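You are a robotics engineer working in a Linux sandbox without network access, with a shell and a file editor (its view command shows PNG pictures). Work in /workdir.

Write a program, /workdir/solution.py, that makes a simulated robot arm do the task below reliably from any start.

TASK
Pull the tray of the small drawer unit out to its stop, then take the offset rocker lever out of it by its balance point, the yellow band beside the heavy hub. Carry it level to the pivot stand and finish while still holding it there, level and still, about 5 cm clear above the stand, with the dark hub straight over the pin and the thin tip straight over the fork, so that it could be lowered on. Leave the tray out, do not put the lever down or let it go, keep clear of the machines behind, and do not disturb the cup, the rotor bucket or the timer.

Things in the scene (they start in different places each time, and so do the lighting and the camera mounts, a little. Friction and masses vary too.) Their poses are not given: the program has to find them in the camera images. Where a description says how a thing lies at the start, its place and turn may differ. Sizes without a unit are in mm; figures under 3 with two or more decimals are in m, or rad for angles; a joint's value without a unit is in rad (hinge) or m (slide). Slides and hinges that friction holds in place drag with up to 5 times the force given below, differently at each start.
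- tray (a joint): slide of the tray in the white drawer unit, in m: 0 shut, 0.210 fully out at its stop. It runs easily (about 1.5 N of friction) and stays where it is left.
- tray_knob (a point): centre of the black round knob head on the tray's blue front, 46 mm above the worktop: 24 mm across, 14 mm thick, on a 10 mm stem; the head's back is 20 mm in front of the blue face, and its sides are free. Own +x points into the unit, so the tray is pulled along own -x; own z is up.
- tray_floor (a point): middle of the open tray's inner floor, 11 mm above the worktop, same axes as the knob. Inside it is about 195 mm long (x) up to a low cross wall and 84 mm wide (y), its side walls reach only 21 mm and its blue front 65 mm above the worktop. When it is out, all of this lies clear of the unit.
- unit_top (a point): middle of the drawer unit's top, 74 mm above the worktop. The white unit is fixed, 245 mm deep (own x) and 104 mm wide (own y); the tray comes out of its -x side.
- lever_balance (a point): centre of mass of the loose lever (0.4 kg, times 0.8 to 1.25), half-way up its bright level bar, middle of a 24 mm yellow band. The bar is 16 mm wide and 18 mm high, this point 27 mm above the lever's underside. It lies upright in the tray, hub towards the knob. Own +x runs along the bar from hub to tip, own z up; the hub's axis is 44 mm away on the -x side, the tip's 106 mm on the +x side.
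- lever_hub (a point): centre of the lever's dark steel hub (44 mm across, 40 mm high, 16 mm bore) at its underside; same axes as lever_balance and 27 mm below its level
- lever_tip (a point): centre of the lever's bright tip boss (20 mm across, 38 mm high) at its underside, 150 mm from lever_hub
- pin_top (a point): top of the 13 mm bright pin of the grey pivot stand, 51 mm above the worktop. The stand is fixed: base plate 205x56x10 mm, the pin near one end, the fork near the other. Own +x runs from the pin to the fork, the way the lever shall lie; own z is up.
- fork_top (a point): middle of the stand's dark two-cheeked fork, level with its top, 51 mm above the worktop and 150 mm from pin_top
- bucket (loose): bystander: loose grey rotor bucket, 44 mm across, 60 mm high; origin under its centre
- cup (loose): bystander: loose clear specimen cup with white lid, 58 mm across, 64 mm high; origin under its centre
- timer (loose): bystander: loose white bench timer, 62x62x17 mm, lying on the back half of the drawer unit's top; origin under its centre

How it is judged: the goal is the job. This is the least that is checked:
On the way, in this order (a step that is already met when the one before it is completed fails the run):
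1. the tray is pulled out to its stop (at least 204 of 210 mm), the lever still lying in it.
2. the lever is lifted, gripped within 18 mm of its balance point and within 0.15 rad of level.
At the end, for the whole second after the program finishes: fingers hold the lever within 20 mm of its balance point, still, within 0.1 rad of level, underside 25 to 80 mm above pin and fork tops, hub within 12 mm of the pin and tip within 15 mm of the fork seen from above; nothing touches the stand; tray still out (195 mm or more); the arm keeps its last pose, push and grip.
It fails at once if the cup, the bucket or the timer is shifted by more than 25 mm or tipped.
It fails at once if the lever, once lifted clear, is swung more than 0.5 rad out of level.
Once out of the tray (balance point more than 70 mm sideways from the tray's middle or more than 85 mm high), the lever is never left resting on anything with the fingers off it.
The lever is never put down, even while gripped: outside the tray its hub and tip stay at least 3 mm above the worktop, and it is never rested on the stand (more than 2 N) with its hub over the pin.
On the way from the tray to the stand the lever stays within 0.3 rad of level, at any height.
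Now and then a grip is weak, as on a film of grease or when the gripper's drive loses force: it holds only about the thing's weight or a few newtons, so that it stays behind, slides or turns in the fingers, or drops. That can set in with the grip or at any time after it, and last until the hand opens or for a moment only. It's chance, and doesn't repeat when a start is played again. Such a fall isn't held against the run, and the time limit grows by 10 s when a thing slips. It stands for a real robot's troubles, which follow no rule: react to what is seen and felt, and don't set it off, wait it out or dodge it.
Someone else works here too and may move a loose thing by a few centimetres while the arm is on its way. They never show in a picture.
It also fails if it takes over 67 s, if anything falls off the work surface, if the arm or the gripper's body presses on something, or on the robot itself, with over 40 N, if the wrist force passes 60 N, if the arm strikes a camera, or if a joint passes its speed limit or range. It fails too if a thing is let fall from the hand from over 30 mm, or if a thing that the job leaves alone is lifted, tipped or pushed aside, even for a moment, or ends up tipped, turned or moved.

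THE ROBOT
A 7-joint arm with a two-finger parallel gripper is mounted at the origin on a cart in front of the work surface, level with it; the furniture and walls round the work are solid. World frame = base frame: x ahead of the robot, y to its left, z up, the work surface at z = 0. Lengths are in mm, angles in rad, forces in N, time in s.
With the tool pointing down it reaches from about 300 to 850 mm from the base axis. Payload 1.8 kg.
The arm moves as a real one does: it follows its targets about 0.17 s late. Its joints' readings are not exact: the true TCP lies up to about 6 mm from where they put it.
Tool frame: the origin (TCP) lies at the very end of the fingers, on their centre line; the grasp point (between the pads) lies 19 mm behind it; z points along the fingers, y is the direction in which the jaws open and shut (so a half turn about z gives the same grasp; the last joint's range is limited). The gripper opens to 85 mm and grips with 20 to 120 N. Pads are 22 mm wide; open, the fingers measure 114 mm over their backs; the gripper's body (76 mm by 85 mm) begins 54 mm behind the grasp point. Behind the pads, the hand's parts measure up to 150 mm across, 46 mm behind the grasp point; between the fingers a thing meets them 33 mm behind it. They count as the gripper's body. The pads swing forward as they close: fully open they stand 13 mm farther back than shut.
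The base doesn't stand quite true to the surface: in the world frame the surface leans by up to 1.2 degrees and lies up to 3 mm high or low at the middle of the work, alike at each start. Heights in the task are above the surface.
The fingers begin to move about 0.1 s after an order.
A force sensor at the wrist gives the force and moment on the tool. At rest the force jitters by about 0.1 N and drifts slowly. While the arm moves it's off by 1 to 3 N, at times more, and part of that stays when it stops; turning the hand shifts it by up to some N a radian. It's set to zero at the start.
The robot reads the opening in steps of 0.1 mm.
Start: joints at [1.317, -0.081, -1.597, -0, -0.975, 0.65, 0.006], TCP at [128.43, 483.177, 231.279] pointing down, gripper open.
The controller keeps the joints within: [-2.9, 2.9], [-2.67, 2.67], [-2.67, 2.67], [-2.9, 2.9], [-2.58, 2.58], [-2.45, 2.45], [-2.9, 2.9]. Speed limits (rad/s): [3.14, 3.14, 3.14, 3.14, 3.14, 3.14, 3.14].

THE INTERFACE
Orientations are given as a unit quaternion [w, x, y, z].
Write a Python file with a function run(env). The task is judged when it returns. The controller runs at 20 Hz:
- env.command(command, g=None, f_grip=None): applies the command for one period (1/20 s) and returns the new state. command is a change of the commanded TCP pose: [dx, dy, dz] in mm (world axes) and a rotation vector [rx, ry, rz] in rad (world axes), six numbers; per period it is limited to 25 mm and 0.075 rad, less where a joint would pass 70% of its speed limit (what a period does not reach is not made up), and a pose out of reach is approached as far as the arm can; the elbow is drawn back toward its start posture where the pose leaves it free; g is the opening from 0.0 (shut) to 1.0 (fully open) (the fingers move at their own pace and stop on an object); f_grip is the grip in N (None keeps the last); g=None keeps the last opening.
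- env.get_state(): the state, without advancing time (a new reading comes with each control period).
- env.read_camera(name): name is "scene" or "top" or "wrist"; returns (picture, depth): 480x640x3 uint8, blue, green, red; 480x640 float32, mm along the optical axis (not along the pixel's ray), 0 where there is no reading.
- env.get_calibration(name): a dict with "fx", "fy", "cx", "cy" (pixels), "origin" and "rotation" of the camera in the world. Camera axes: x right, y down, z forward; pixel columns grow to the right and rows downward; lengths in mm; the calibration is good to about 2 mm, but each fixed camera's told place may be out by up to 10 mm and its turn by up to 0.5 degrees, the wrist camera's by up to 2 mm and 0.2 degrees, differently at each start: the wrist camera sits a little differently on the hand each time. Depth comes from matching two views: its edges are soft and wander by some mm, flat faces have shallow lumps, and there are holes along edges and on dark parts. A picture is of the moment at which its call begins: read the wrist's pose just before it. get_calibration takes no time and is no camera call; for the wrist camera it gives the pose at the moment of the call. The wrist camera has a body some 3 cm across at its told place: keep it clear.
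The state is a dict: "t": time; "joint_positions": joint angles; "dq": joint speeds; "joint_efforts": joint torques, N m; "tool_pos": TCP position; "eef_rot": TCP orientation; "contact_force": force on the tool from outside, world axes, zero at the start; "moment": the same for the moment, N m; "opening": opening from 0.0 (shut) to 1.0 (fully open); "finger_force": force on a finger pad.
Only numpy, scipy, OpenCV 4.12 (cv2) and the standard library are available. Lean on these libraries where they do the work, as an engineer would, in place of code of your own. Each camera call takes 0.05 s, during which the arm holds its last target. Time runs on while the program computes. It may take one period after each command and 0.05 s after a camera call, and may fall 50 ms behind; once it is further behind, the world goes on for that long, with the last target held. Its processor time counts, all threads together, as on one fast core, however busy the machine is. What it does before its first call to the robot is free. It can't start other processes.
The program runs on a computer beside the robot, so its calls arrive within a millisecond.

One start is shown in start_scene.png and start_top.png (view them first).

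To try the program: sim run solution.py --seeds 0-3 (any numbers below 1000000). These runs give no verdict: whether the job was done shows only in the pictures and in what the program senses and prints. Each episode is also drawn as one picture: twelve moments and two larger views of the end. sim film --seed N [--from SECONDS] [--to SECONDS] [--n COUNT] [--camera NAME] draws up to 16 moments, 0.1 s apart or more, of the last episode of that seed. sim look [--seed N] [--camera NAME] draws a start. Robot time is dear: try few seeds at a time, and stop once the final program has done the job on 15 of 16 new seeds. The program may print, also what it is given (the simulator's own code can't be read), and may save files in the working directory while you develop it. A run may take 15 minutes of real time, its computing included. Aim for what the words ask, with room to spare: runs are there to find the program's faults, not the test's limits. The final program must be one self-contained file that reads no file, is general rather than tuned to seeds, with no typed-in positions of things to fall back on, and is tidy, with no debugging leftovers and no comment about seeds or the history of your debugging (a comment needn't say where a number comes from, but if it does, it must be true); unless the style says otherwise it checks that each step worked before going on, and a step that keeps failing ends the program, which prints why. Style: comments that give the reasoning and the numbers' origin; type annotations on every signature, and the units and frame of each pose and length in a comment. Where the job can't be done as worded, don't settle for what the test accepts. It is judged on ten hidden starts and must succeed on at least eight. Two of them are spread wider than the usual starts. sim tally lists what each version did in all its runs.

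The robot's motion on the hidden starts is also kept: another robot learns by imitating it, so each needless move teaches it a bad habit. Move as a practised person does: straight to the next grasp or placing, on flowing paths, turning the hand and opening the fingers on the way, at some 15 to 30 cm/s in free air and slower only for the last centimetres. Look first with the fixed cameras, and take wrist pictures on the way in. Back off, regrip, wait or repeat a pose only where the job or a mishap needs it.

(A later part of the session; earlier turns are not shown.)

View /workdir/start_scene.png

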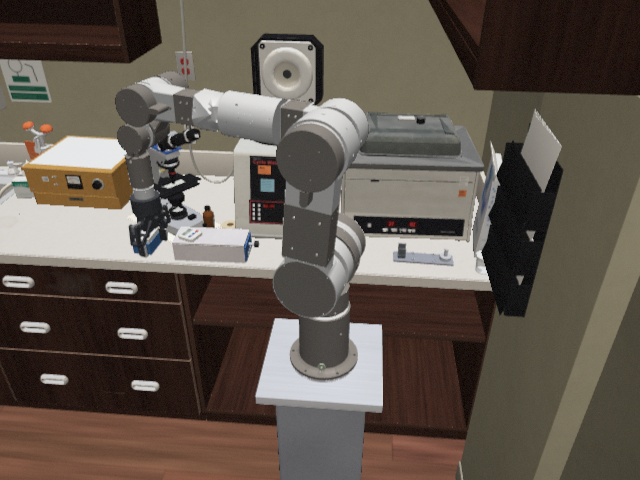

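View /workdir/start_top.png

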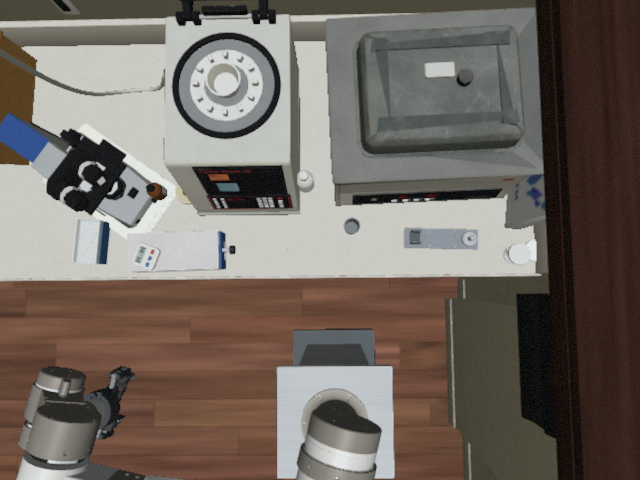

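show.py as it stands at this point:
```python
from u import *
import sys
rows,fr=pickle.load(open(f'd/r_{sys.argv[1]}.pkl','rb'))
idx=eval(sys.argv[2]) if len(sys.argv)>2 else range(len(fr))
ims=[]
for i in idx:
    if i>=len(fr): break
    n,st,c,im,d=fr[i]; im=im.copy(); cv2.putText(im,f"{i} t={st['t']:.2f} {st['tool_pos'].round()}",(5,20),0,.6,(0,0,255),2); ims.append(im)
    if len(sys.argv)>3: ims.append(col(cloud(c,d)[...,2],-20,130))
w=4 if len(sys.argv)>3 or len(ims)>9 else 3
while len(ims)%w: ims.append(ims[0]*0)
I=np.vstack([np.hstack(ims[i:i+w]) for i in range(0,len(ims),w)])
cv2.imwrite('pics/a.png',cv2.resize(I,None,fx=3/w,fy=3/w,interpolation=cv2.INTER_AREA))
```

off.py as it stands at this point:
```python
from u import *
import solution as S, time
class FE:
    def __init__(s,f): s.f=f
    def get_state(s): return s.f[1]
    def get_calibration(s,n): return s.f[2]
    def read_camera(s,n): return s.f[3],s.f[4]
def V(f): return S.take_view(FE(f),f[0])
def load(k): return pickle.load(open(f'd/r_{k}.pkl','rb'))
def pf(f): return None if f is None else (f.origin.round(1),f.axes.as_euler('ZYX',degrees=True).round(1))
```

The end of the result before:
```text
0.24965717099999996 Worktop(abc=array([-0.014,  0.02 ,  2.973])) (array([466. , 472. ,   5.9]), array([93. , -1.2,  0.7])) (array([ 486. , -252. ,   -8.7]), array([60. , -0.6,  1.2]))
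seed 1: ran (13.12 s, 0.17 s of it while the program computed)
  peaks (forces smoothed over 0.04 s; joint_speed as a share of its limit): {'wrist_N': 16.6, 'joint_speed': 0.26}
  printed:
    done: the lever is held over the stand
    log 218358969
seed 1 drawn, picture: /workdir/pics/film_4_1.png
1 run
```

```bash
cd /workdir; python3 show.py 218358969 "range(4,28)"; cat > tr.py <<'E'
from off import *
import sys
rows,fr=load(sys.argv[1]);a,b=map(float,sys.argv[2:4]);n=int(sys.argv[4]) if len(sys.argv)>4 else 1
for c,g,s in rows[::n]:
    if a<=s['t']<=b: print(f"{s['t']:.2f}",c[:3].round(1),s['tool_pos'].round(1),s['contact_force'].round(1),f"o={s['opening']*85:.1f} ff={s['finger_force']:.0f}")
E
python3 tr.py 218358969 2.5 14
```

View /workdir/pics/film_4_1.png

View /workdir/pics/a.png

```text
2.52 [-0.3 -0.3 -5.3] [479.7 310.1  66.2] [-0.2  1.6  0.6] o=42.1 ff=0
2.58 [-0.1 -0.3 -4.1] [477.8 309.   60.3] [-0.3  0.9 -1.3] o=42.1 ff=0
2.62 [ 0.1 -0.2 -3.3] [477.8 308.9  56. ] [-0.1  0.6  0.6] o=42.1 ff=0
2.67 [ 0.1 -0.2 -2.7] [478.6 309.4  52.4] [0.8 0.1 1. ] o=42.1 ff=0
2.73 [-0.  -0.2 -2.3] [478.8 309.4  48.7] [ 0.5 -0.9  0.4] o=42.1 ff=0
2.77 [-0.  -0.2 -1.9] [478.4 309.   45.2] [-0.4  0.1  0.8] o=42.1 ff=0
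2.83 [-0.  -0.2 -1.5] [478.1 308.6  42.1] [-0.  -0.1  0.2] o=42.1 ff=0
2.88 [ 0.  -0.2 -0.8] [477.9 308.3  39.5] [-0.1  0.7 -0.4] o=42.1 ff=0
2.92 [ 0.  -0.2  0. ] [477.9 308.1  37.5] [-0.5  0.1  0. ] o=42.1 ff=0
2.98 [ 0.  -0.1  0. ] [477.8 308.   36. ] [-0.8  0.2 -0.5] o=42.1 ff=0
3.02 [ 0.  -0.1  0. ] [477.8 307.8  35.1] [ 0.2 -0.4 -0. ] o=42.1 ff=0
3.08 [ 0.1 -0.1  0. ] [477.8 307.7  34.7] [-0.   0.  -0.1] o=42.1 ff=0
3.12 [ 0.  -0.1 -0. ] [478.  307.8  34.6] [-0.   0.1  0.2] o=42.1 ff=0
3.17 [ 0.  -0.1 -0. ] [478.2 307.8  34.6] [0.1 0.4 0. ] o=42.1 ff=0
3.23 [ 0.  -0.1 -0.1] [478.3 307.5  34.5] [ 0.5  0.2 -0.3] o=42.1 ff=0
3.27 [-0.  -0.1 -0.1] [478.5 307.2  34.5] [ 0.4  0.3 -0.3] o=42.1 ff=0
3.33 [-0.  -0.1 -0.1] [478.6 306.9  34.4] [-0.1  0.3 -0. ] o=42.1 ff=0
3.38 [0. 0. 0.] [478.7 306.8  34.3] [-0.2  0.3 -0.2] o=42.1 ff=0
3.42 [0. 0. 0.] [478.8 306.6  34.1] [ 0.3  0.5 -0.1] o=36.1 ff=0
3.48 [0. 0. 0.] [478.8 306.5  34. ] [ 0.3  0.2 -0.2] o=28.8 ff=0
3.52 [0. 0. 0.] [480.1 306.6  34.3] [ 1.4  0.2 -1.9] o=22.4 ff=45
3.58 [0. 0. 0.] [480.1 306.6  34.3] [ 1.5  0.1 -1.2] o=22.4 ff=45
3.62 [ 0.1 -1.2 -0. ] [480.1 306.6  34.3] [ 1.6  0.1 -0. ] o=22.4 ff=45
3.67 [ 0.1 -2.4 -0. ] [480.1 306.6  34.3] [1.  0.6 1.2] o=22.4 ff=45
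3.73 [ 0.2 -3.7 -0. ] [480.1 306.6  34.2] [0.6 2.8 3.8] o=22.4 ff=45
3.77 [ 0.2 -4.9  0. ] [480.1 306.3  34.1] [-1.7  5.6 10.7] o=22.4 ff=46
3.83 [ 0.2 -6.1  0.3] [480.2 304.5  34.1] [-3.1  5.6 13.8] o=22.4 ff=46
3.88 [ 0.2 -7.3  0.4] [480.3 301.1  34. ] [-4.5  5.5 13.6] o=22.4 ff=46
3.92 [ 0.2 -8.6  0.4] [480.5 296.6  33.9] [-5.   5.4 11.5] o=22.4 ff=46
3.98 [ 0.3 -9.8  0.3] [480.7 290.8  33.9] [-4.6  6.5  9.1] o=22.4 ff=46
4.03 [  0.3 -10.    0.2] [481.  283.8  33.8] [-4.4  6.6  7.9] o=22.4 ff=46
4.08 [  0.3 -10.    0.1] [481.3 275.5  33.7] [-2.3  6.6  6.1] o=22.4 ff=46
4.12 [  0.4 -10.    0.1] [481.6 266.4  33.6] [-1.6  5.4  4.2] o=22.4 ff=45
4.17 [  0.4 -10.    0. ] [482.  256.8  33.4] [-0.5  5.6  2.3] o=22.4 ff=45
4.22 [  0.4 -10.   -0.1] [482.3 247.   33.3] [ 0.4  4.8 -0.6] o=22.4 ff=45
4.28 [  0.4 -10.   -0.1] [482.7 237.1  33.1] [ 1.6  5.9 -1.1] o=22.4 ff=45
4.33 [  0.4 -10.   -0.1] [483.1 227.1  33. ] [ 0.9  5.4 -1.6] o=22.4 ff=45
4.38 [  0.4 -10.   -0.1] [483.4 217.1  32.9] [ 1.6  5.4 -0.5] o=22.4 ff=45
4.42 [  0.4 -10.   -0.1] [483.8 207.1  32.7] [ 0.7  4.4 -1.5] o=22.4 ff=45
4.47 [  0.4 -10.   -0.1] [484.2 197.   32.6] [ 1.  6. -3.] o=22.4 ff=45
4.53 [  0.4 -10.   -0.1] [484.6 187.   32.4] [ 3.4  6.4 -3.3] o=22.4 ff=45
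4.58 [  0.4 -10.   -0.1] [484.9 177.   32.3] [ 2.5  5.4 -3. ] o=22.4 ff=44
4.62 [ 0.3 -8.5 -0.1] [485.3 167.   32.1] [ 3.4  5.6 -4.6] o=22.4 ff=44
4.67 [ 0.3 -7.  -0.1] [485.7 157.1  32. ] [ 2.1  3.5 -6.1] o=22.4 ff=44
4.72 [ 0.2 -5.8 -0.1] [486.  147.7  31.8] [ 2.3  4.3 -4.5] o=22.4 ff=44
4.78 [ 0.2 -4.8 -0.1] [486.3 139.2  31.7] [ 2.2  3.9 -5.6] o=22.4 ff=44
4.83 [ 0.2 -3.9 -0.1] [486.6 131.9  31.6] [ 2.9  5.2 -8.3] o=22.4 ff=44
4.88 [ 0.1 -3.3 -0.2] [486.8 125.6  31.5] [  4.5   4.6 -10.4] o=22.4 ff=44
4.92 [ 0.1 -2.7 -0.3] [487.  120.2  31.5] [  3.7   4.5 -12.6] o=22.4 ff=44
4.97 [ 0.1 -2.2 -0.4] [487.1 115.8  31.4] [  3.6   3.8 -10.6] o=22.4 ff=44
5.03 [ 0.1 -1.8 -0.3] [487.3 112.2  31.3] [  3.6   3.9 -10.1] o=22.4 ff=44
5.08 [ 0.1 -1.5 -0.3] [487.4 109.1  31.3] [ 2.9  4.7 -9.2] o=22.4 ff=44
5.12 [ 0.1 -1.2 -0.2] [487.5 106.7  31.2] [ 3.6  3.9 -7.4] o=22.4 ff=44
5.17 [ 0.  -1.  -0.1] [487.6 104.6  31.2] [ 2.8  3.9 -6.4] o=22.4 ff=44
5.22 [ 0.  -0.9 -0.1] [487.6 102.8  31.2] [ 3.6  5.2 -7.1] o=22.4 ff=44
5.28 [ 0.  -0.9 -0.1] [487.7 101.2  31.1] [ 3.9  4.  -7.7] o=22.4 ff=44
5.33 [ 0.  -0.9 -0.2] [487.7  99.9  31.1] [ 2.7  4.  -6.6] o=22.4 ff=44
5.38 [ 0.  -0.9 -0.1] [487.8  98.9  31.1] [ 2.9  4.2 -7.1] o=22.4 ff=44
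5.42 [ 0.  -0.9 -0.1] [487.8  97.9  31.1] [ 2.9  4.2 -6.4] o=22.4 ff=44
5.47 [ 0.  -0.9 -0.1] [487.8  97.9  31.1] [ 2.1  9.1 -5.5] o=22.4 ff=44
5.53 [ 0.  -0.9 -0.1] [487.8  97.9  31.1] [ 2.  12.3 -5. ] o=22.4 ff=44
5.58 [-0.2  4.9  0. ] [487.8  97.9  31. ] [ 1.3 15.6 -4.9] o=22.4 ff=44
5.62 [0. 0. 0.] [487.8  97.9  31. ] [ 1.1 16.  -4.7] o=22.4 ff=44
5.67 [0. 0. 0.] [487.8  97.9  31. ] [ 1.3 16.1 -4.8] o=22.4 ff=44
5.72 [0. 0. 0.] [486.   94.2  31. ] [-2.7 -1.4 -0.5] o=28.4 ff=0
5.78 [0.  0.  1.8] [486.8  92.6  31. ] [ 0.8 -1.8 -0.4] o=35.6 ff=0
5.83 [-0.   0.4  3.6] [486.3  94.7  31.1] [-0.2  1.9 -0.2] o=41.5 ff=0
5.88 [0.  0.1 5.4] [486.1  93.8  31.4] [ 0.4 -0.2 -0.6] o=41.9 ff=0
5.92 [0.  0.3 7.3] [485.1  93.2  32.6] [-0.2 -0.2 -1.6] o=42.1 ff=0
5.97 [0.1 1.2 9.1] [483.  94.  35.] [-1.3  0.4 -1.4] o=42.1 ff=0
6.03 [ 0.2  3.3 10.5] [481.4  93.8  39.4] [-0.4 -0.5 -1.5] o=42.1 ff=0
6.08 [0.3 5.1 8. ] [481.8  94.7  46.6] [ 0.2 -2.1  0.1] o=42.1 ff=0
6.12 [0.2 7.  6. ] [483.9  97.3  56.1] [ 0.1  0.6 -0.7] o=42.1 ff=0
6.17 [-0.1  9.1  3.9] [486.8 101.3  66.2] [-0.1 -0.6  0.7] o=42.1 ff=0
6.28 [-0.5  6.9  1.2] [489.8 113.4  81.3] [0.3 1.  1.9] o=42.1 ff=0
6.33 [-0.8 10.  -0.8] [489.7 118.8  84.9] [-0.2 -0.  -0.2] o=42.1 ff=0
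6.38 [-0.8 11.5 -0.9] [488.4 123.7  86.3] [-0.8 -0.2 -0.1] o=42.1 ff=0
6.47 [-0.5 12.4 -0.7] [485.6 139.5  88.1] [ 0.2  0.6 -1.1] o=42.1 ff=0
6.53 [-0.3 10.9 -1.5] [485.4 146.1  88.8] [ 0.9 -1.   0.5] o=42.1 ff=0
6.58 [-0.3  9.1 -3.5] [484.  153.5  88.2] [-1.3 -0.6  1.3] o=42.1 ff=0
6.67 [-0.1  6.6 -4.7] [482.4 172.6  85.1] [-0.6  0.5 -0.1] o=42.1 ff=0
6.72 [ 0.   5.  -6.7] [481.8 178.8  83.3] [-0.8 -1.5  1.1] o=42.1 ff=0
6.78 [ 0.1  3.3 -8.9] [481.5 184.8  80.9] [-0.7  0.5 -0.3] o=42.1 ff=0
6.88 [ 0.1  1.3 -8. ] [480.6 194.8  71.3] [ 1.2  1.  -0.2] o=42.1 ff=0
6.92 [ 0.2  0.  -6.5] [480.6 197.1  66.3] [-2.7  0.7 -0.9] o=42.1 ff=0
6.97 [ 0.2 -0.3 -5.4] [483.7 199.4  62.6] [-1.5  1.   0.6] o=42.1 ff=0
7.08 [-0.  -0.2 -4.5] [487.3 201.4  52.6] [1.  1.1 1.5] o=42.1 ff=0
7.12 [-0.4 -0.2 -3.6] [485.  200.3  46.9] [-1.2  1.5  0.6] o=42.1 ff=0
7.17 [-0.1 -0.  -2.8] [484.2 199.8  42.4] [-1.2  0.7 -0.8] o=42.1 ff=0
7.22 [-0.1  0.1 -2.3] [484.6 199.7  38.6] [-0.2 -0.6 -1.3] o=42.1 ff=0
7.28 [-0.1  0.1 -1.8] [484.8 199.7  35.2] [ 0.5 -1.  -0.8] o=42.1 ff=0
7.33 [-0.1  0.1 -1.5] [484.4 199.5  32.1] [-0.5 -0.7  0.1] o=42.1 ff=0
7.38 [-0.1  0.1 -1.1] [484.1 199.4  29.5] [-0.7 -0.1 -0.1] o=42.1 ff=0
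7.42 [-0.1  0.1  0.2] [484.  199.3  27.4] [-0.2  0.  -0.2] o=42.1 ff=0
7.47 [-0.   0.1  0.2] [483.9 199.3  25.8] [0.2 0.1 0.6] o=42.1 ff=0
7.53 [-0.   0.1  0.2] [483.6 199.5  24.8] [-0.4  0.  -0.5] o=42.1 ff=0
7.58 [0. 0. 0.] [483.6 199.6  24.5] [-0.1  0.  -0.1] o=42.1 ff=0
7.62 [0. 0. 0.] [483.8 199.8  24.5] [-0.1  0.3 -0.3] o=36.1 ff=0
7.67 [0. 0. 0.] [484.  200.   24.6] [ 0.3 -0.2 -0.1] o=28.8 ff=0
7.72 [0. 0. 0.] [484.  200.1  24.5] [ 0.4  0.1 -0.2] o=21.4 ff=0
7.78 [0. 0. 0.] [484.6 200.2  24.8] [ 0.3 -0.   5.2] o=14.5 ff=72
7.83 [0.  0.  0.1] [484.9 200.2  24.8] [ 2.  -0.7 10.3] o=14.4 ff=82
7.97 [ 0.  -0.   1.8] [484.8 200.3  24.9] [1.  0.  1.8] o=14.4 ff=80
8.03 [-0.1  0.   3.5] [484.8 200.3  24.9] [ 0.8 -0.3  2. ] o=14.4 ff=80
8.07 [-0.1 -0.   5.3] [484.8 200.3  24.9] [ 0.8 -0.1  2.2] o=14.4 ff=80
8.12 [-0.1 -0.   7.2] [484.8 200.3  24.9] [ 2.   0.  -0.3] o=14.4 ff=80
8.18 [-0.1 -0.1  9.2] [482.6 199.5  25.2] [ 2.   1.  -5.7] o=14.4 ff=79
8.22 [ 0.2  0.  11.3] [476.9 197.3  27.7] [-1.8  0.2 -7.3] o=14.4 ff=79
8.32 [ 0.8  0.2 13.3] [476.1 196.9  43.3] [-3.7  0.1 -5.4] o=14.4 ff=79
8.38 [ 0.8  0.2 12.4] [481.9 199.4  53.7] [ 1.6  0.9 -1.9] o=14.4 ff=79
8.43 [ 0.1 -0.7 10.2] [484.7 200.5  63.8] [ 2.4  0.9 -4.5] o=14.4 ff=79
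8.47 [-0.1 -2.8  7.9] [483.9 200.2  74.2] [ 0.6  0.4 -6.7] o=14.4 ff=79
8.53 [-0.1 -4.5  5.5] [483.5 200.1  84.7] [-1.4  0.  -5.1] o=14.4 ff=79
8.57 [-0.  -6.6  3.5] [484.4 200.3  94.7] [ 0.8  2.1 -4.7] o=14.4 ff=79
8.62 [-0.1 -9.1  1.4] [485.8 198.7 103.3] [ 0.9  3.3 -3.7] o=14.4 ff=79
8.72 [ -0.3 -11.3  -0.7] [486.1 187.5 113.3] [ 0.3 -1.  -4.3] o=14.4 ff=79
8.78 [ -0.3 -12.7  -1.1] [485.7 182.1 115.8] [-0.8  0.6 -4.8] o=14.4 ff=79
8.82 [ -0.3 -13.8  -1. ] [487.3 175.9 117.9] [ 1.1  1.5 -4.2] o=14.4 ff=79
8.88 [ -0.4 -14.   -1. ] [488.  165.8 118.8] [ 0.9  0.6 -3.4] o=14.4 ff=79
8.93 [ -0.5 -13.9  -0.9] [486.8 153.8 117.9] [-1.7  1.3 -5.6] o=14.4 ff=79
8.97 [ -0.3 -13.7  -0.8] [485.4 141.  116.6] [-1.6 -0.6 -5.4] o=14.4 ff=79
9.03 [ -0.2 -13.5  -0.6] [484.8 127.5 115.7] [-0.7 -0.7 -5.6] o=14.4 ff=79
9.12 [ -0.1 -13.4  -0.4] [484.7 101.1 114.5] [-0.2 -1.9 -3.7] o=14.4 ff=79
9.18 [ -0.2 -12.9  -0.4] [484.2  92.  114. ] [ 0.4  1.  -4.6] o=14.4 ff=79
9.22 [ -0.1 -13.1  -0.4] [484.   82.6 113.6] [ 1.6  2.3 -4. ] o=14.4 ff=79
9.28 [ -0.2 -13.4  -0.4] [484.2  70.7 113.3] [ 0.2  0.9 -3.8] o=14.4 ff=79
9.32 [ -0.2 -13.3  -0.4] [484.2  58.6 113. ] [-0.5  0.3 -4.3] o=14.4 ff=79
9.38 [ -0.2 -13.4  -0.4] [483.9  46.2 112.6] [-1.5 -0.7 -4.9] o=14.4 ff=79
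9.43 [ -0.2 -13.4  -0.4] [483.7  32.9 112.2] [-0.4  1.4 -4.6] o=14.4 ff=79
9.53 [ -0.2 -13.3  -0.4] [483.4   7.  111.3] [-1.1 -2.6 -5.3] o=14.4 ff=79
9.57 [ -0.2 -12.9  -0.4] [483.  -2. 111.] [ 0.1  2.3 -3.1] o=14.4 ff=79
9.62 [ -0.1 -13.1  -0.4] [482.7 -11.2 111. ] [-0.9  0.8 -3.5] o=14.4 ff=79
9.68 [ -0.1 -13.4  -0.4] [482.8 -23.  111.2] [ 1.4 -0.3 -5.1] o=14.4 ff=79
9.72 [ -0.1 -13.4  -0.5] [482.1 -35.  111.1] [ 1.1 -0.8 -4.5] o=14.4 ff=79
9.78 [ -0.1 -13.4  -0.5] [480.7 -47.3 109.9] [ 0.3 -0.2 -2.6] o=14.4 ff=79
9.82 [  0.1 -13.4  -0.4] [478.6 -60.2 108.1] [ 1.   0.8 -3.4] o=14.4 ff=79
9.93 [  0.3 -13.5  -0.2] [477.1 -85.5 106.6] [-0.8 -2.3 -5.5] o=14.4 ff=79
9.97 [  0.4 -13.1  -0.1] [477.6 -94.6 106.5] [-0.3  0.6 -5.3] o=14.4 ff=79
10.03 [  0.3 -13.3  -0.2] [ 477.6 -103.5  106.5] [ 0.6  1.8 -4.6] o=14.4 ff=79
10.07 [  0.3 -13.6  -0.2] [ 477.7 -115.   106.3] [ 1.3  0.4 -4.2] o=14.4 ff=79
10.18 [  0.2 -13.6  -0.3] [ 478.6 -138.9  105.8] [ 0.1 -0.9 -3.2] o=14.4 ff=79
10.22 [  0.1 -13.3  -0.3] [ 478.7 -147.8  105.6] [ 0.7 -0.1 -3.3] o=14.4 ff=79
10.28 [  0.1 -13.5  -0.3] [ 478.4 -156.6  105.4] [ 0.5 -0.1 -3.4] o=14.4 ff=79
10.32 [  0.1 -13.7  -0.3] [ 478.3 -168.2  105.2] [ 1.6 -1.5 -3.9] o=14.4 ff=79
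10.43 [  0.1 -13.7  -0.2] [ 479.  -192.7  104.7] [-0.  -2.6 -4. ] o=14.4 ff=79
10.47 [  0.1 -12.4  -0.2] [ 478.9 -201.8  104.3] [ 0.9 -1.1 -5. ] o=14.4 ff=79
10.53 [  0.1 -10.8  -0.2] [ 478.6 -210.2  104.1] [-0.2  0.1 -4.7] o=14.4 ff=79
10.57 [ 0.1 -9.3 -0.1] [ 478.5 -221.2  103.9] [-0.6  0.5 -5.8] o=14.4 ff=79
10.68 [-2.2 -9.   1.8] [ 479.4 -241.9  103.4] [-1.  -2.6 -4.5] o=14.4 ff=79
10.72 [-1.5 -6.8  1.2] [ 479.6 -248.7  103.1] [-0.5 -0.6 -5.5] o=14.4 ff=79
10.78 [-1.  -5.5  0.9] [ 479.1 -254.4  103.3] [-1.   2.  -5.1] o=14.4 ff=79
10.82 [-0.7 -4.6  0.6] [ 478.5 -260.8  104.1] [-1.9  1.7 -4.2] o=14.4 ff=79
10.93 [-0.1 -4.1  0.4] [ 478.1 -273.2  106.2] [ 0.5 -0.8 -3.9] o=14.4 ff=79
10.97 [-0.2 -3.1  0.2] [ 477.8 -277.4  106.9] [ 0.3 -0.8 -3.4] o=14.4 ff=79
11.03 [-0.2 -2.5  0.1] [ 477.4 -280.3  107.2] [-1.1 -0.1 -4.1] o=14.4 ff=79
11.07 [-0.1 -2.1  0.1] [ 477.1 -283.5  107.2] [-1.4  0.2 -3.3] o=14.4 ff=79
11.18 [ 0.1 -1.5 -0. ] [ 476.8 -289.4  107.2] [-0.6 -0.7 -4.3] o=14.4 ff=79
11.22 [ 0.  -0.8  0.1] [ 476.8 -291.2  107.2] [-0.4  0.2 -4.5] o=14.4 ff=79
11.28 [-0.   0.   0.1] [ 476.7 -292.4  107.2] [-0.2  0.7 -4.6] o=14.4 ff=79
11.32 [-0.1  0.   0.1] [ 476.7 -293.6  107.2] [-0.2  0.6 -4.6] o=14.4 ff=79
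11.43 [-0.1  0.   0.1] [ 476.7 -294.8  107.4] [ 0.1  0.2 -4.9] o=14.4 ff=79
11.47 [-0.1 -0.   0.1] [ 476.7 -295.   107.5] [-0.1 -0.1 -4.7] o=14.4 ff=79
11.53 [-0.1 -0.   0.1] [ 476.6 -295.2  107.6] [-0.2 -0.2 -4.9] o=14.4 ff=79
11.57 [-0.1 -0.1  0.1] [ 476.6 -295.4  107.7] [-0.1  0.1 -4.6] o=14.4 ff=79
11.62 [-0.1 -0.1  0. ] [ 476.5 -295.6  107.7] [-0.2 -0.1 -4.8] o=14.4 ff=79
11.68 [-0.1 -0.   0. ] [ 476.4 -295.8  107.7] [-0.1 -0.2 -4.7] o=14.4 ff=79
11.72 [-0.1 -0.   0. ] [ 476.4 -295.8  107.7] [-0.3 -0.1 -4.5] o=14.4 ff=79
11.78 [-0.1 -0.   0. ] [ 476.4 -295.9  107.8] [ 0.   0.3 -4.7] o=14.4 ff=79
11.82 [-0.1 -0.   0. ] [ 476.4 -296.   107.8] [-0.1  0.  -4.7] o=14.4 ff=79
```

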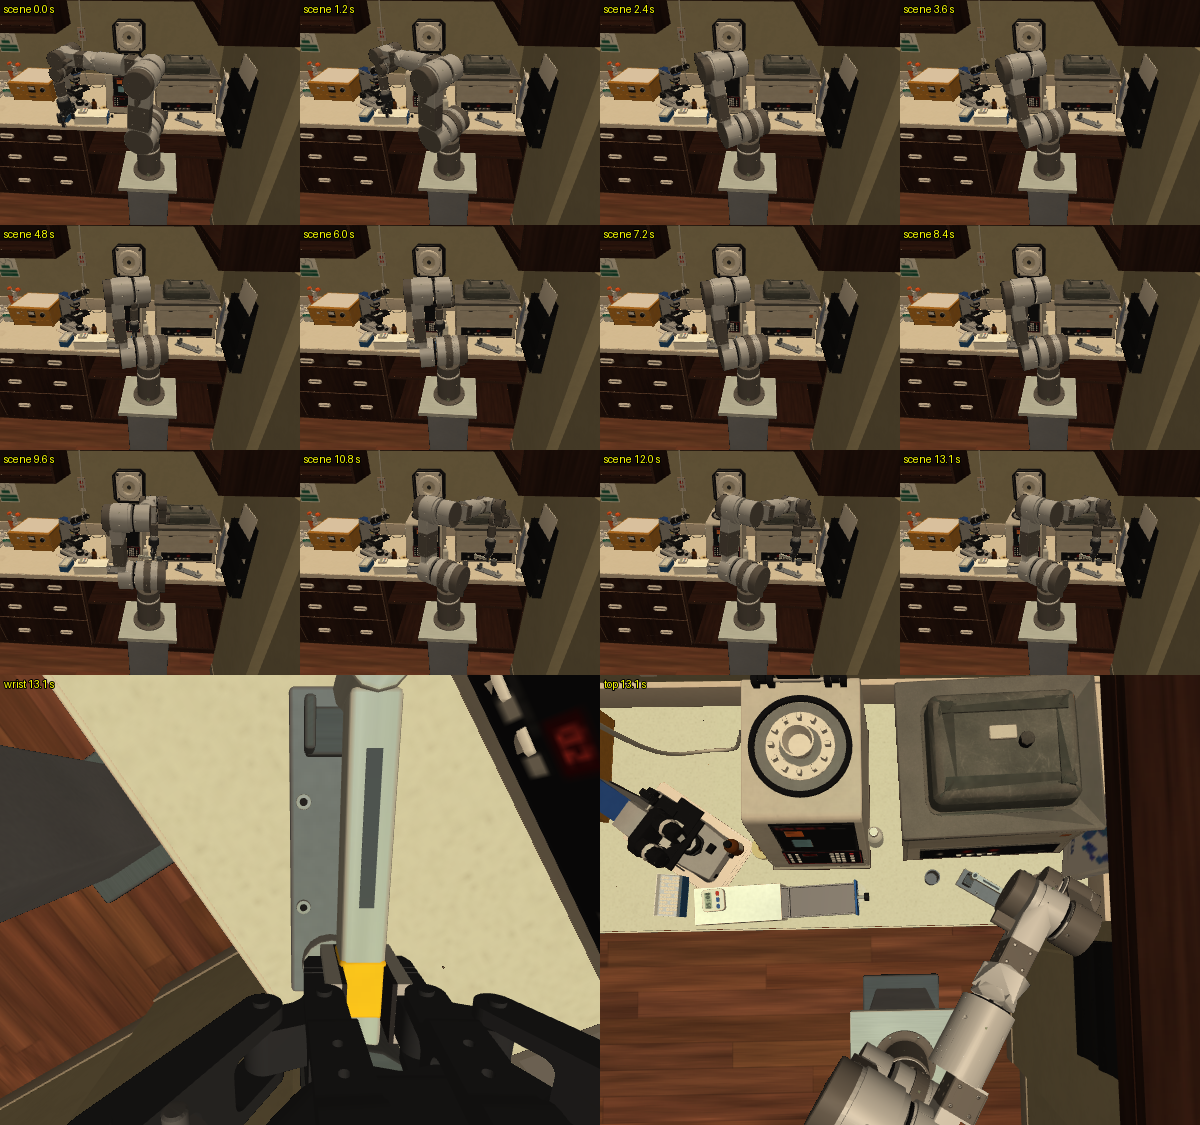

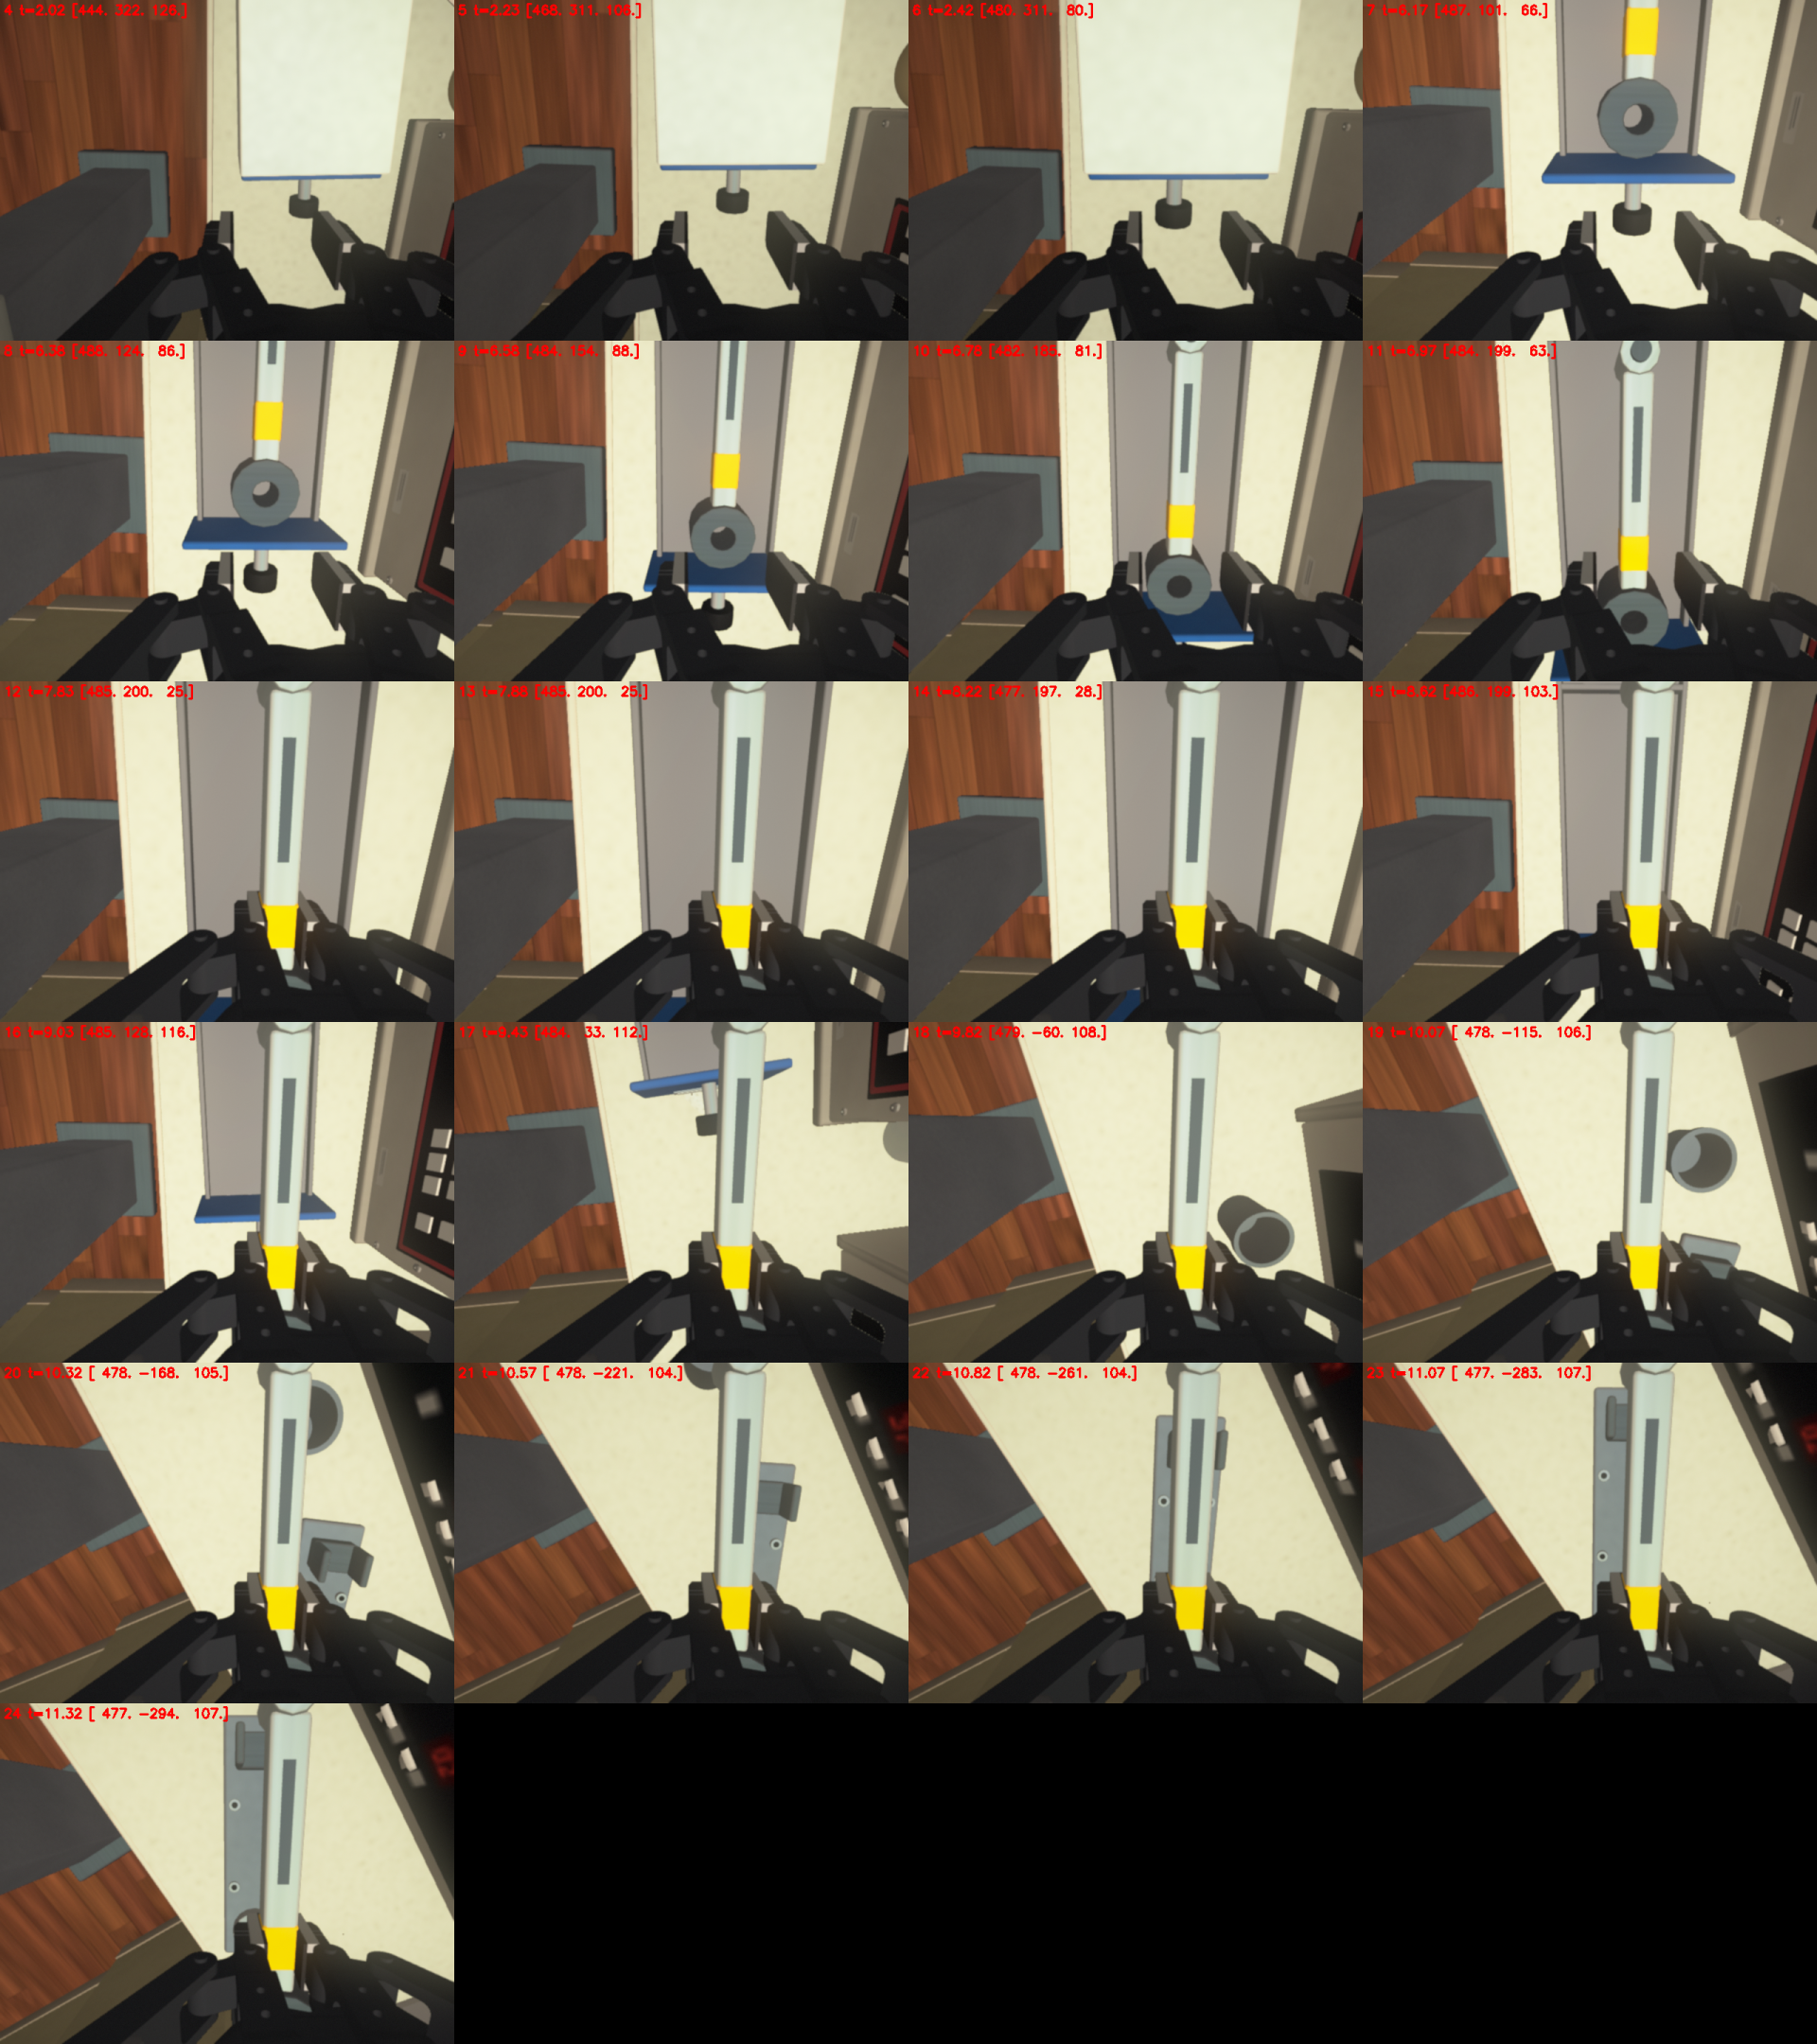

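```bash
cd /workdir; cat > t6.py <<'E'
from off import *
from scipy.spatial import cKDTree
rows,fr=load(218358969)
w,u,p=S.survey(V(fr[0]))
g=S.Frame(np.array([0,0,-16.]),S.POINT_DOWN.inv())
for i in range(1,len(fr)):
    v=V(fr[i]);t=time.process_time()
    if i<7:
        w=S.fit_worktop(v,w,25,2);u=S.fit_rectangle(v,w,u,S.UNIT_SIZE,74) or u;print(i,pf(u),S.find_knob(v,w,u,-156),end=' ')
    elif i<12: print(i,pf(S.find_lever(v,np.array([480,200,40]))),S.find_knob(v,w,u,-365),end=' ')
    else:
        print(i,pf(S.find_held_lever(v,g)),end=' ')
        if i>17: w=S.fit_worktop(v,w,15,2);r=S.fit_rectangle(v,w,p,S.PLATE_SIZE,10);p=r or p;print(pf(r),end=' ')
    print(round(time.process_time()-t,3))
o=pickle.load(open(sorted(glob.glob('d/p_*'))[0],'rb'));rows,fr=load(217718085)
def cl(c,d):
    ok=(cv2.dilate(d,np.ones((3,3)))-cv2.erode(d,np.ones((3,3))))<40
    P=cloud(c,d)[ok];return P[np.isfinite(P[:,0])]
A=np.vstack([cl(o[n][0],o[n][2]) for n in('top','scene')]);B=np.vstack([cl(f[2],f[4]) for f in fr[17:19]])
A=A[(A[:,1]<-120)&(A[:,2]>100)];B=B[(B[:,1]<-150)&(B[:,1]>-430)&(B[:,0]<590)&(B[:,0]>150)&(B[:,2]>150)&(B[:,2]<760)]
d,i=cKDTree(A).query(B);B=B[d>25];print(np.percentile(B,[0.1,99.9],axis=0))
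for z in range(150,750,50):
    b=B[abs(B[:,2]-z-25)<25];a=A[(abs(A[:,2]-z-25)<25)&(A[:,0]<570)&(A[:,0]>200)]
    if len(b) and len(a): print(z,'arm ymin',b[:,1].min().round(),'xmax',b[:,0].max().round(),'wall',a[np.argsort(-a[:,1])[min(5,len(a)-1)]].round())
E
python3 t6.py
```

```text
1 (array([472.5, 462.4,   6.5]), array([92.2, -0.7,  0.3])) [-156.864    1.122] 0.016
2 (array([473. , 461.2,   6. ]), array([92.3, -0.6,  0.4])) [-155.915    1.2  ] 0.011
3 (array([472.6, 460.7,   5.8]), array([92.2, -0.6,  0.5])) [-153.612    0.044] 0.012
4 (array([472.9, 460.7,   5.8]), array([92.1, -0.6,  0.5])) [-155.18     0.897] 0.012
5 (array([472.8, 460.7,   5.7]), array([92.3, -0.6,  0.4])) [-154.946    0.722] 0.012
6 (array([472.7, 460.6,   5.5]), array([92.3, -0.5,  0.4])) [-154.826    0.584] 0.012
7 (array([482.9, 199.2,  40.1]), array([94., -1.,  0.])) [-363.301    1.522] 0.025
8 (array([483.2, 199.6,  40.1]), array([92. , -0.4,  0. ])) [-363.708    1.057] 0.023
9 (array([483.2, 199.6,  40.3]), array([90. , -0.5,  0. ])) [-363.558   -0.61 ] 0.018
10 (array([483.1, 200. ,  40.4]), array([90. , -0.6,  0. ])) None 0.011
11 (array([483.2, 200.5,  40.5]), array([92. , -0.6,  0. ])) None 0.011
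12 (array([ -1. ,  -1.2, -15.6]), array([   0.,    0., -180.])) 0.005
13 (array([ -1. ,  -1.2, -15.5]), array([   0. ,    0.1, -180. ])) 0.005
14 (array([ -1. ,  -1.2, -15.6]), array([   0.,    0., -180.])) 0.005
15 (array([ -1. ,  -1.2, -15.7]), array([   0.,    0., -180.])) 0.005
16 (array([ -1. ,  -1.2, -15.5]), array([   0. ,    0.1, -180. ])) 0.004
17 (array([ -1.2,  -1.1, -15.5]), array([   0. ,    0.1, -180. ])) 0.004
18 (array([ -1.1,  -1.4, -15.5]), array([   0. ,    0.1, -180. ])) None 0.005
19 (array([ -1. ,  -1.2, -15.7]), array([   0.,   -0., -180.])) None 0.01
20 (array([ -1.1,  -1.2, -15.5]), array([   0. ,    0.1, -180. ])) None 0.01
21 (array([ -0.9,  -1.2, -15.5]), array([   0. ,    0.1, -180. ])) (array([ 486.8, -268.6,   -3.8]), array([58.9, -0.1,  0.9])) 0.011
22 (array([ -1.1,  -1.1, -15.6]), array([   0. ,    0.1, -180. ])) (array([ 488.3, -269.9,   -3.9]), array([58.5, -0.1,  0.9])) 0.01
23 (array([ -1.1,  -1.3, -15.6]), array([   0.,   -0., -180.])) (array([ 488.7, -269.3,   -4. ]), array([58.3, -0.1,  0.9])) 0.009
24 (array([ -1. ,  -1.2, -15.5]), array([   0. ,    0.1, -180. ])) (array([ 488.5, -269.2,   -4. ]), array([58.4, -0. ,  0.9])) 0.01
[[ 211.722 -358.703  184.996]
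 [ 515.836 -150.082  632.254]]
150 arm ymin -264.0 xmax 463.0 wall [ 204. -447.  153.]
200 arm ymin -272.0 xmax 521.0 wall [ 257. -454.  248.]
250 arm ymin -287.0 xmax 477.0 wall [ 225. -447.  283.]
300 arm ymin -283.0 xmax 475.0 wall [ 234. -453.  303.]
350 arm ymin -285.0 xmax 473.0 wall [ 230. -463.  391.]
400 arm ymin -359.0 xmax 487.0 wall [ 204. -463.  402.]
450 arm ymin -363.0 xmax 491.0 wall [ 354. -476.  456.]
500 arm ymin -334.0 xmax 453.0 wall [ 221. -502.  500.]
550 arm ymin -316.0 xmax 474.0 wall [ 281. -511.  568.]
600 arm ymin -306.0 xmax 470.0 wall [ 273. -528.  634.]
```

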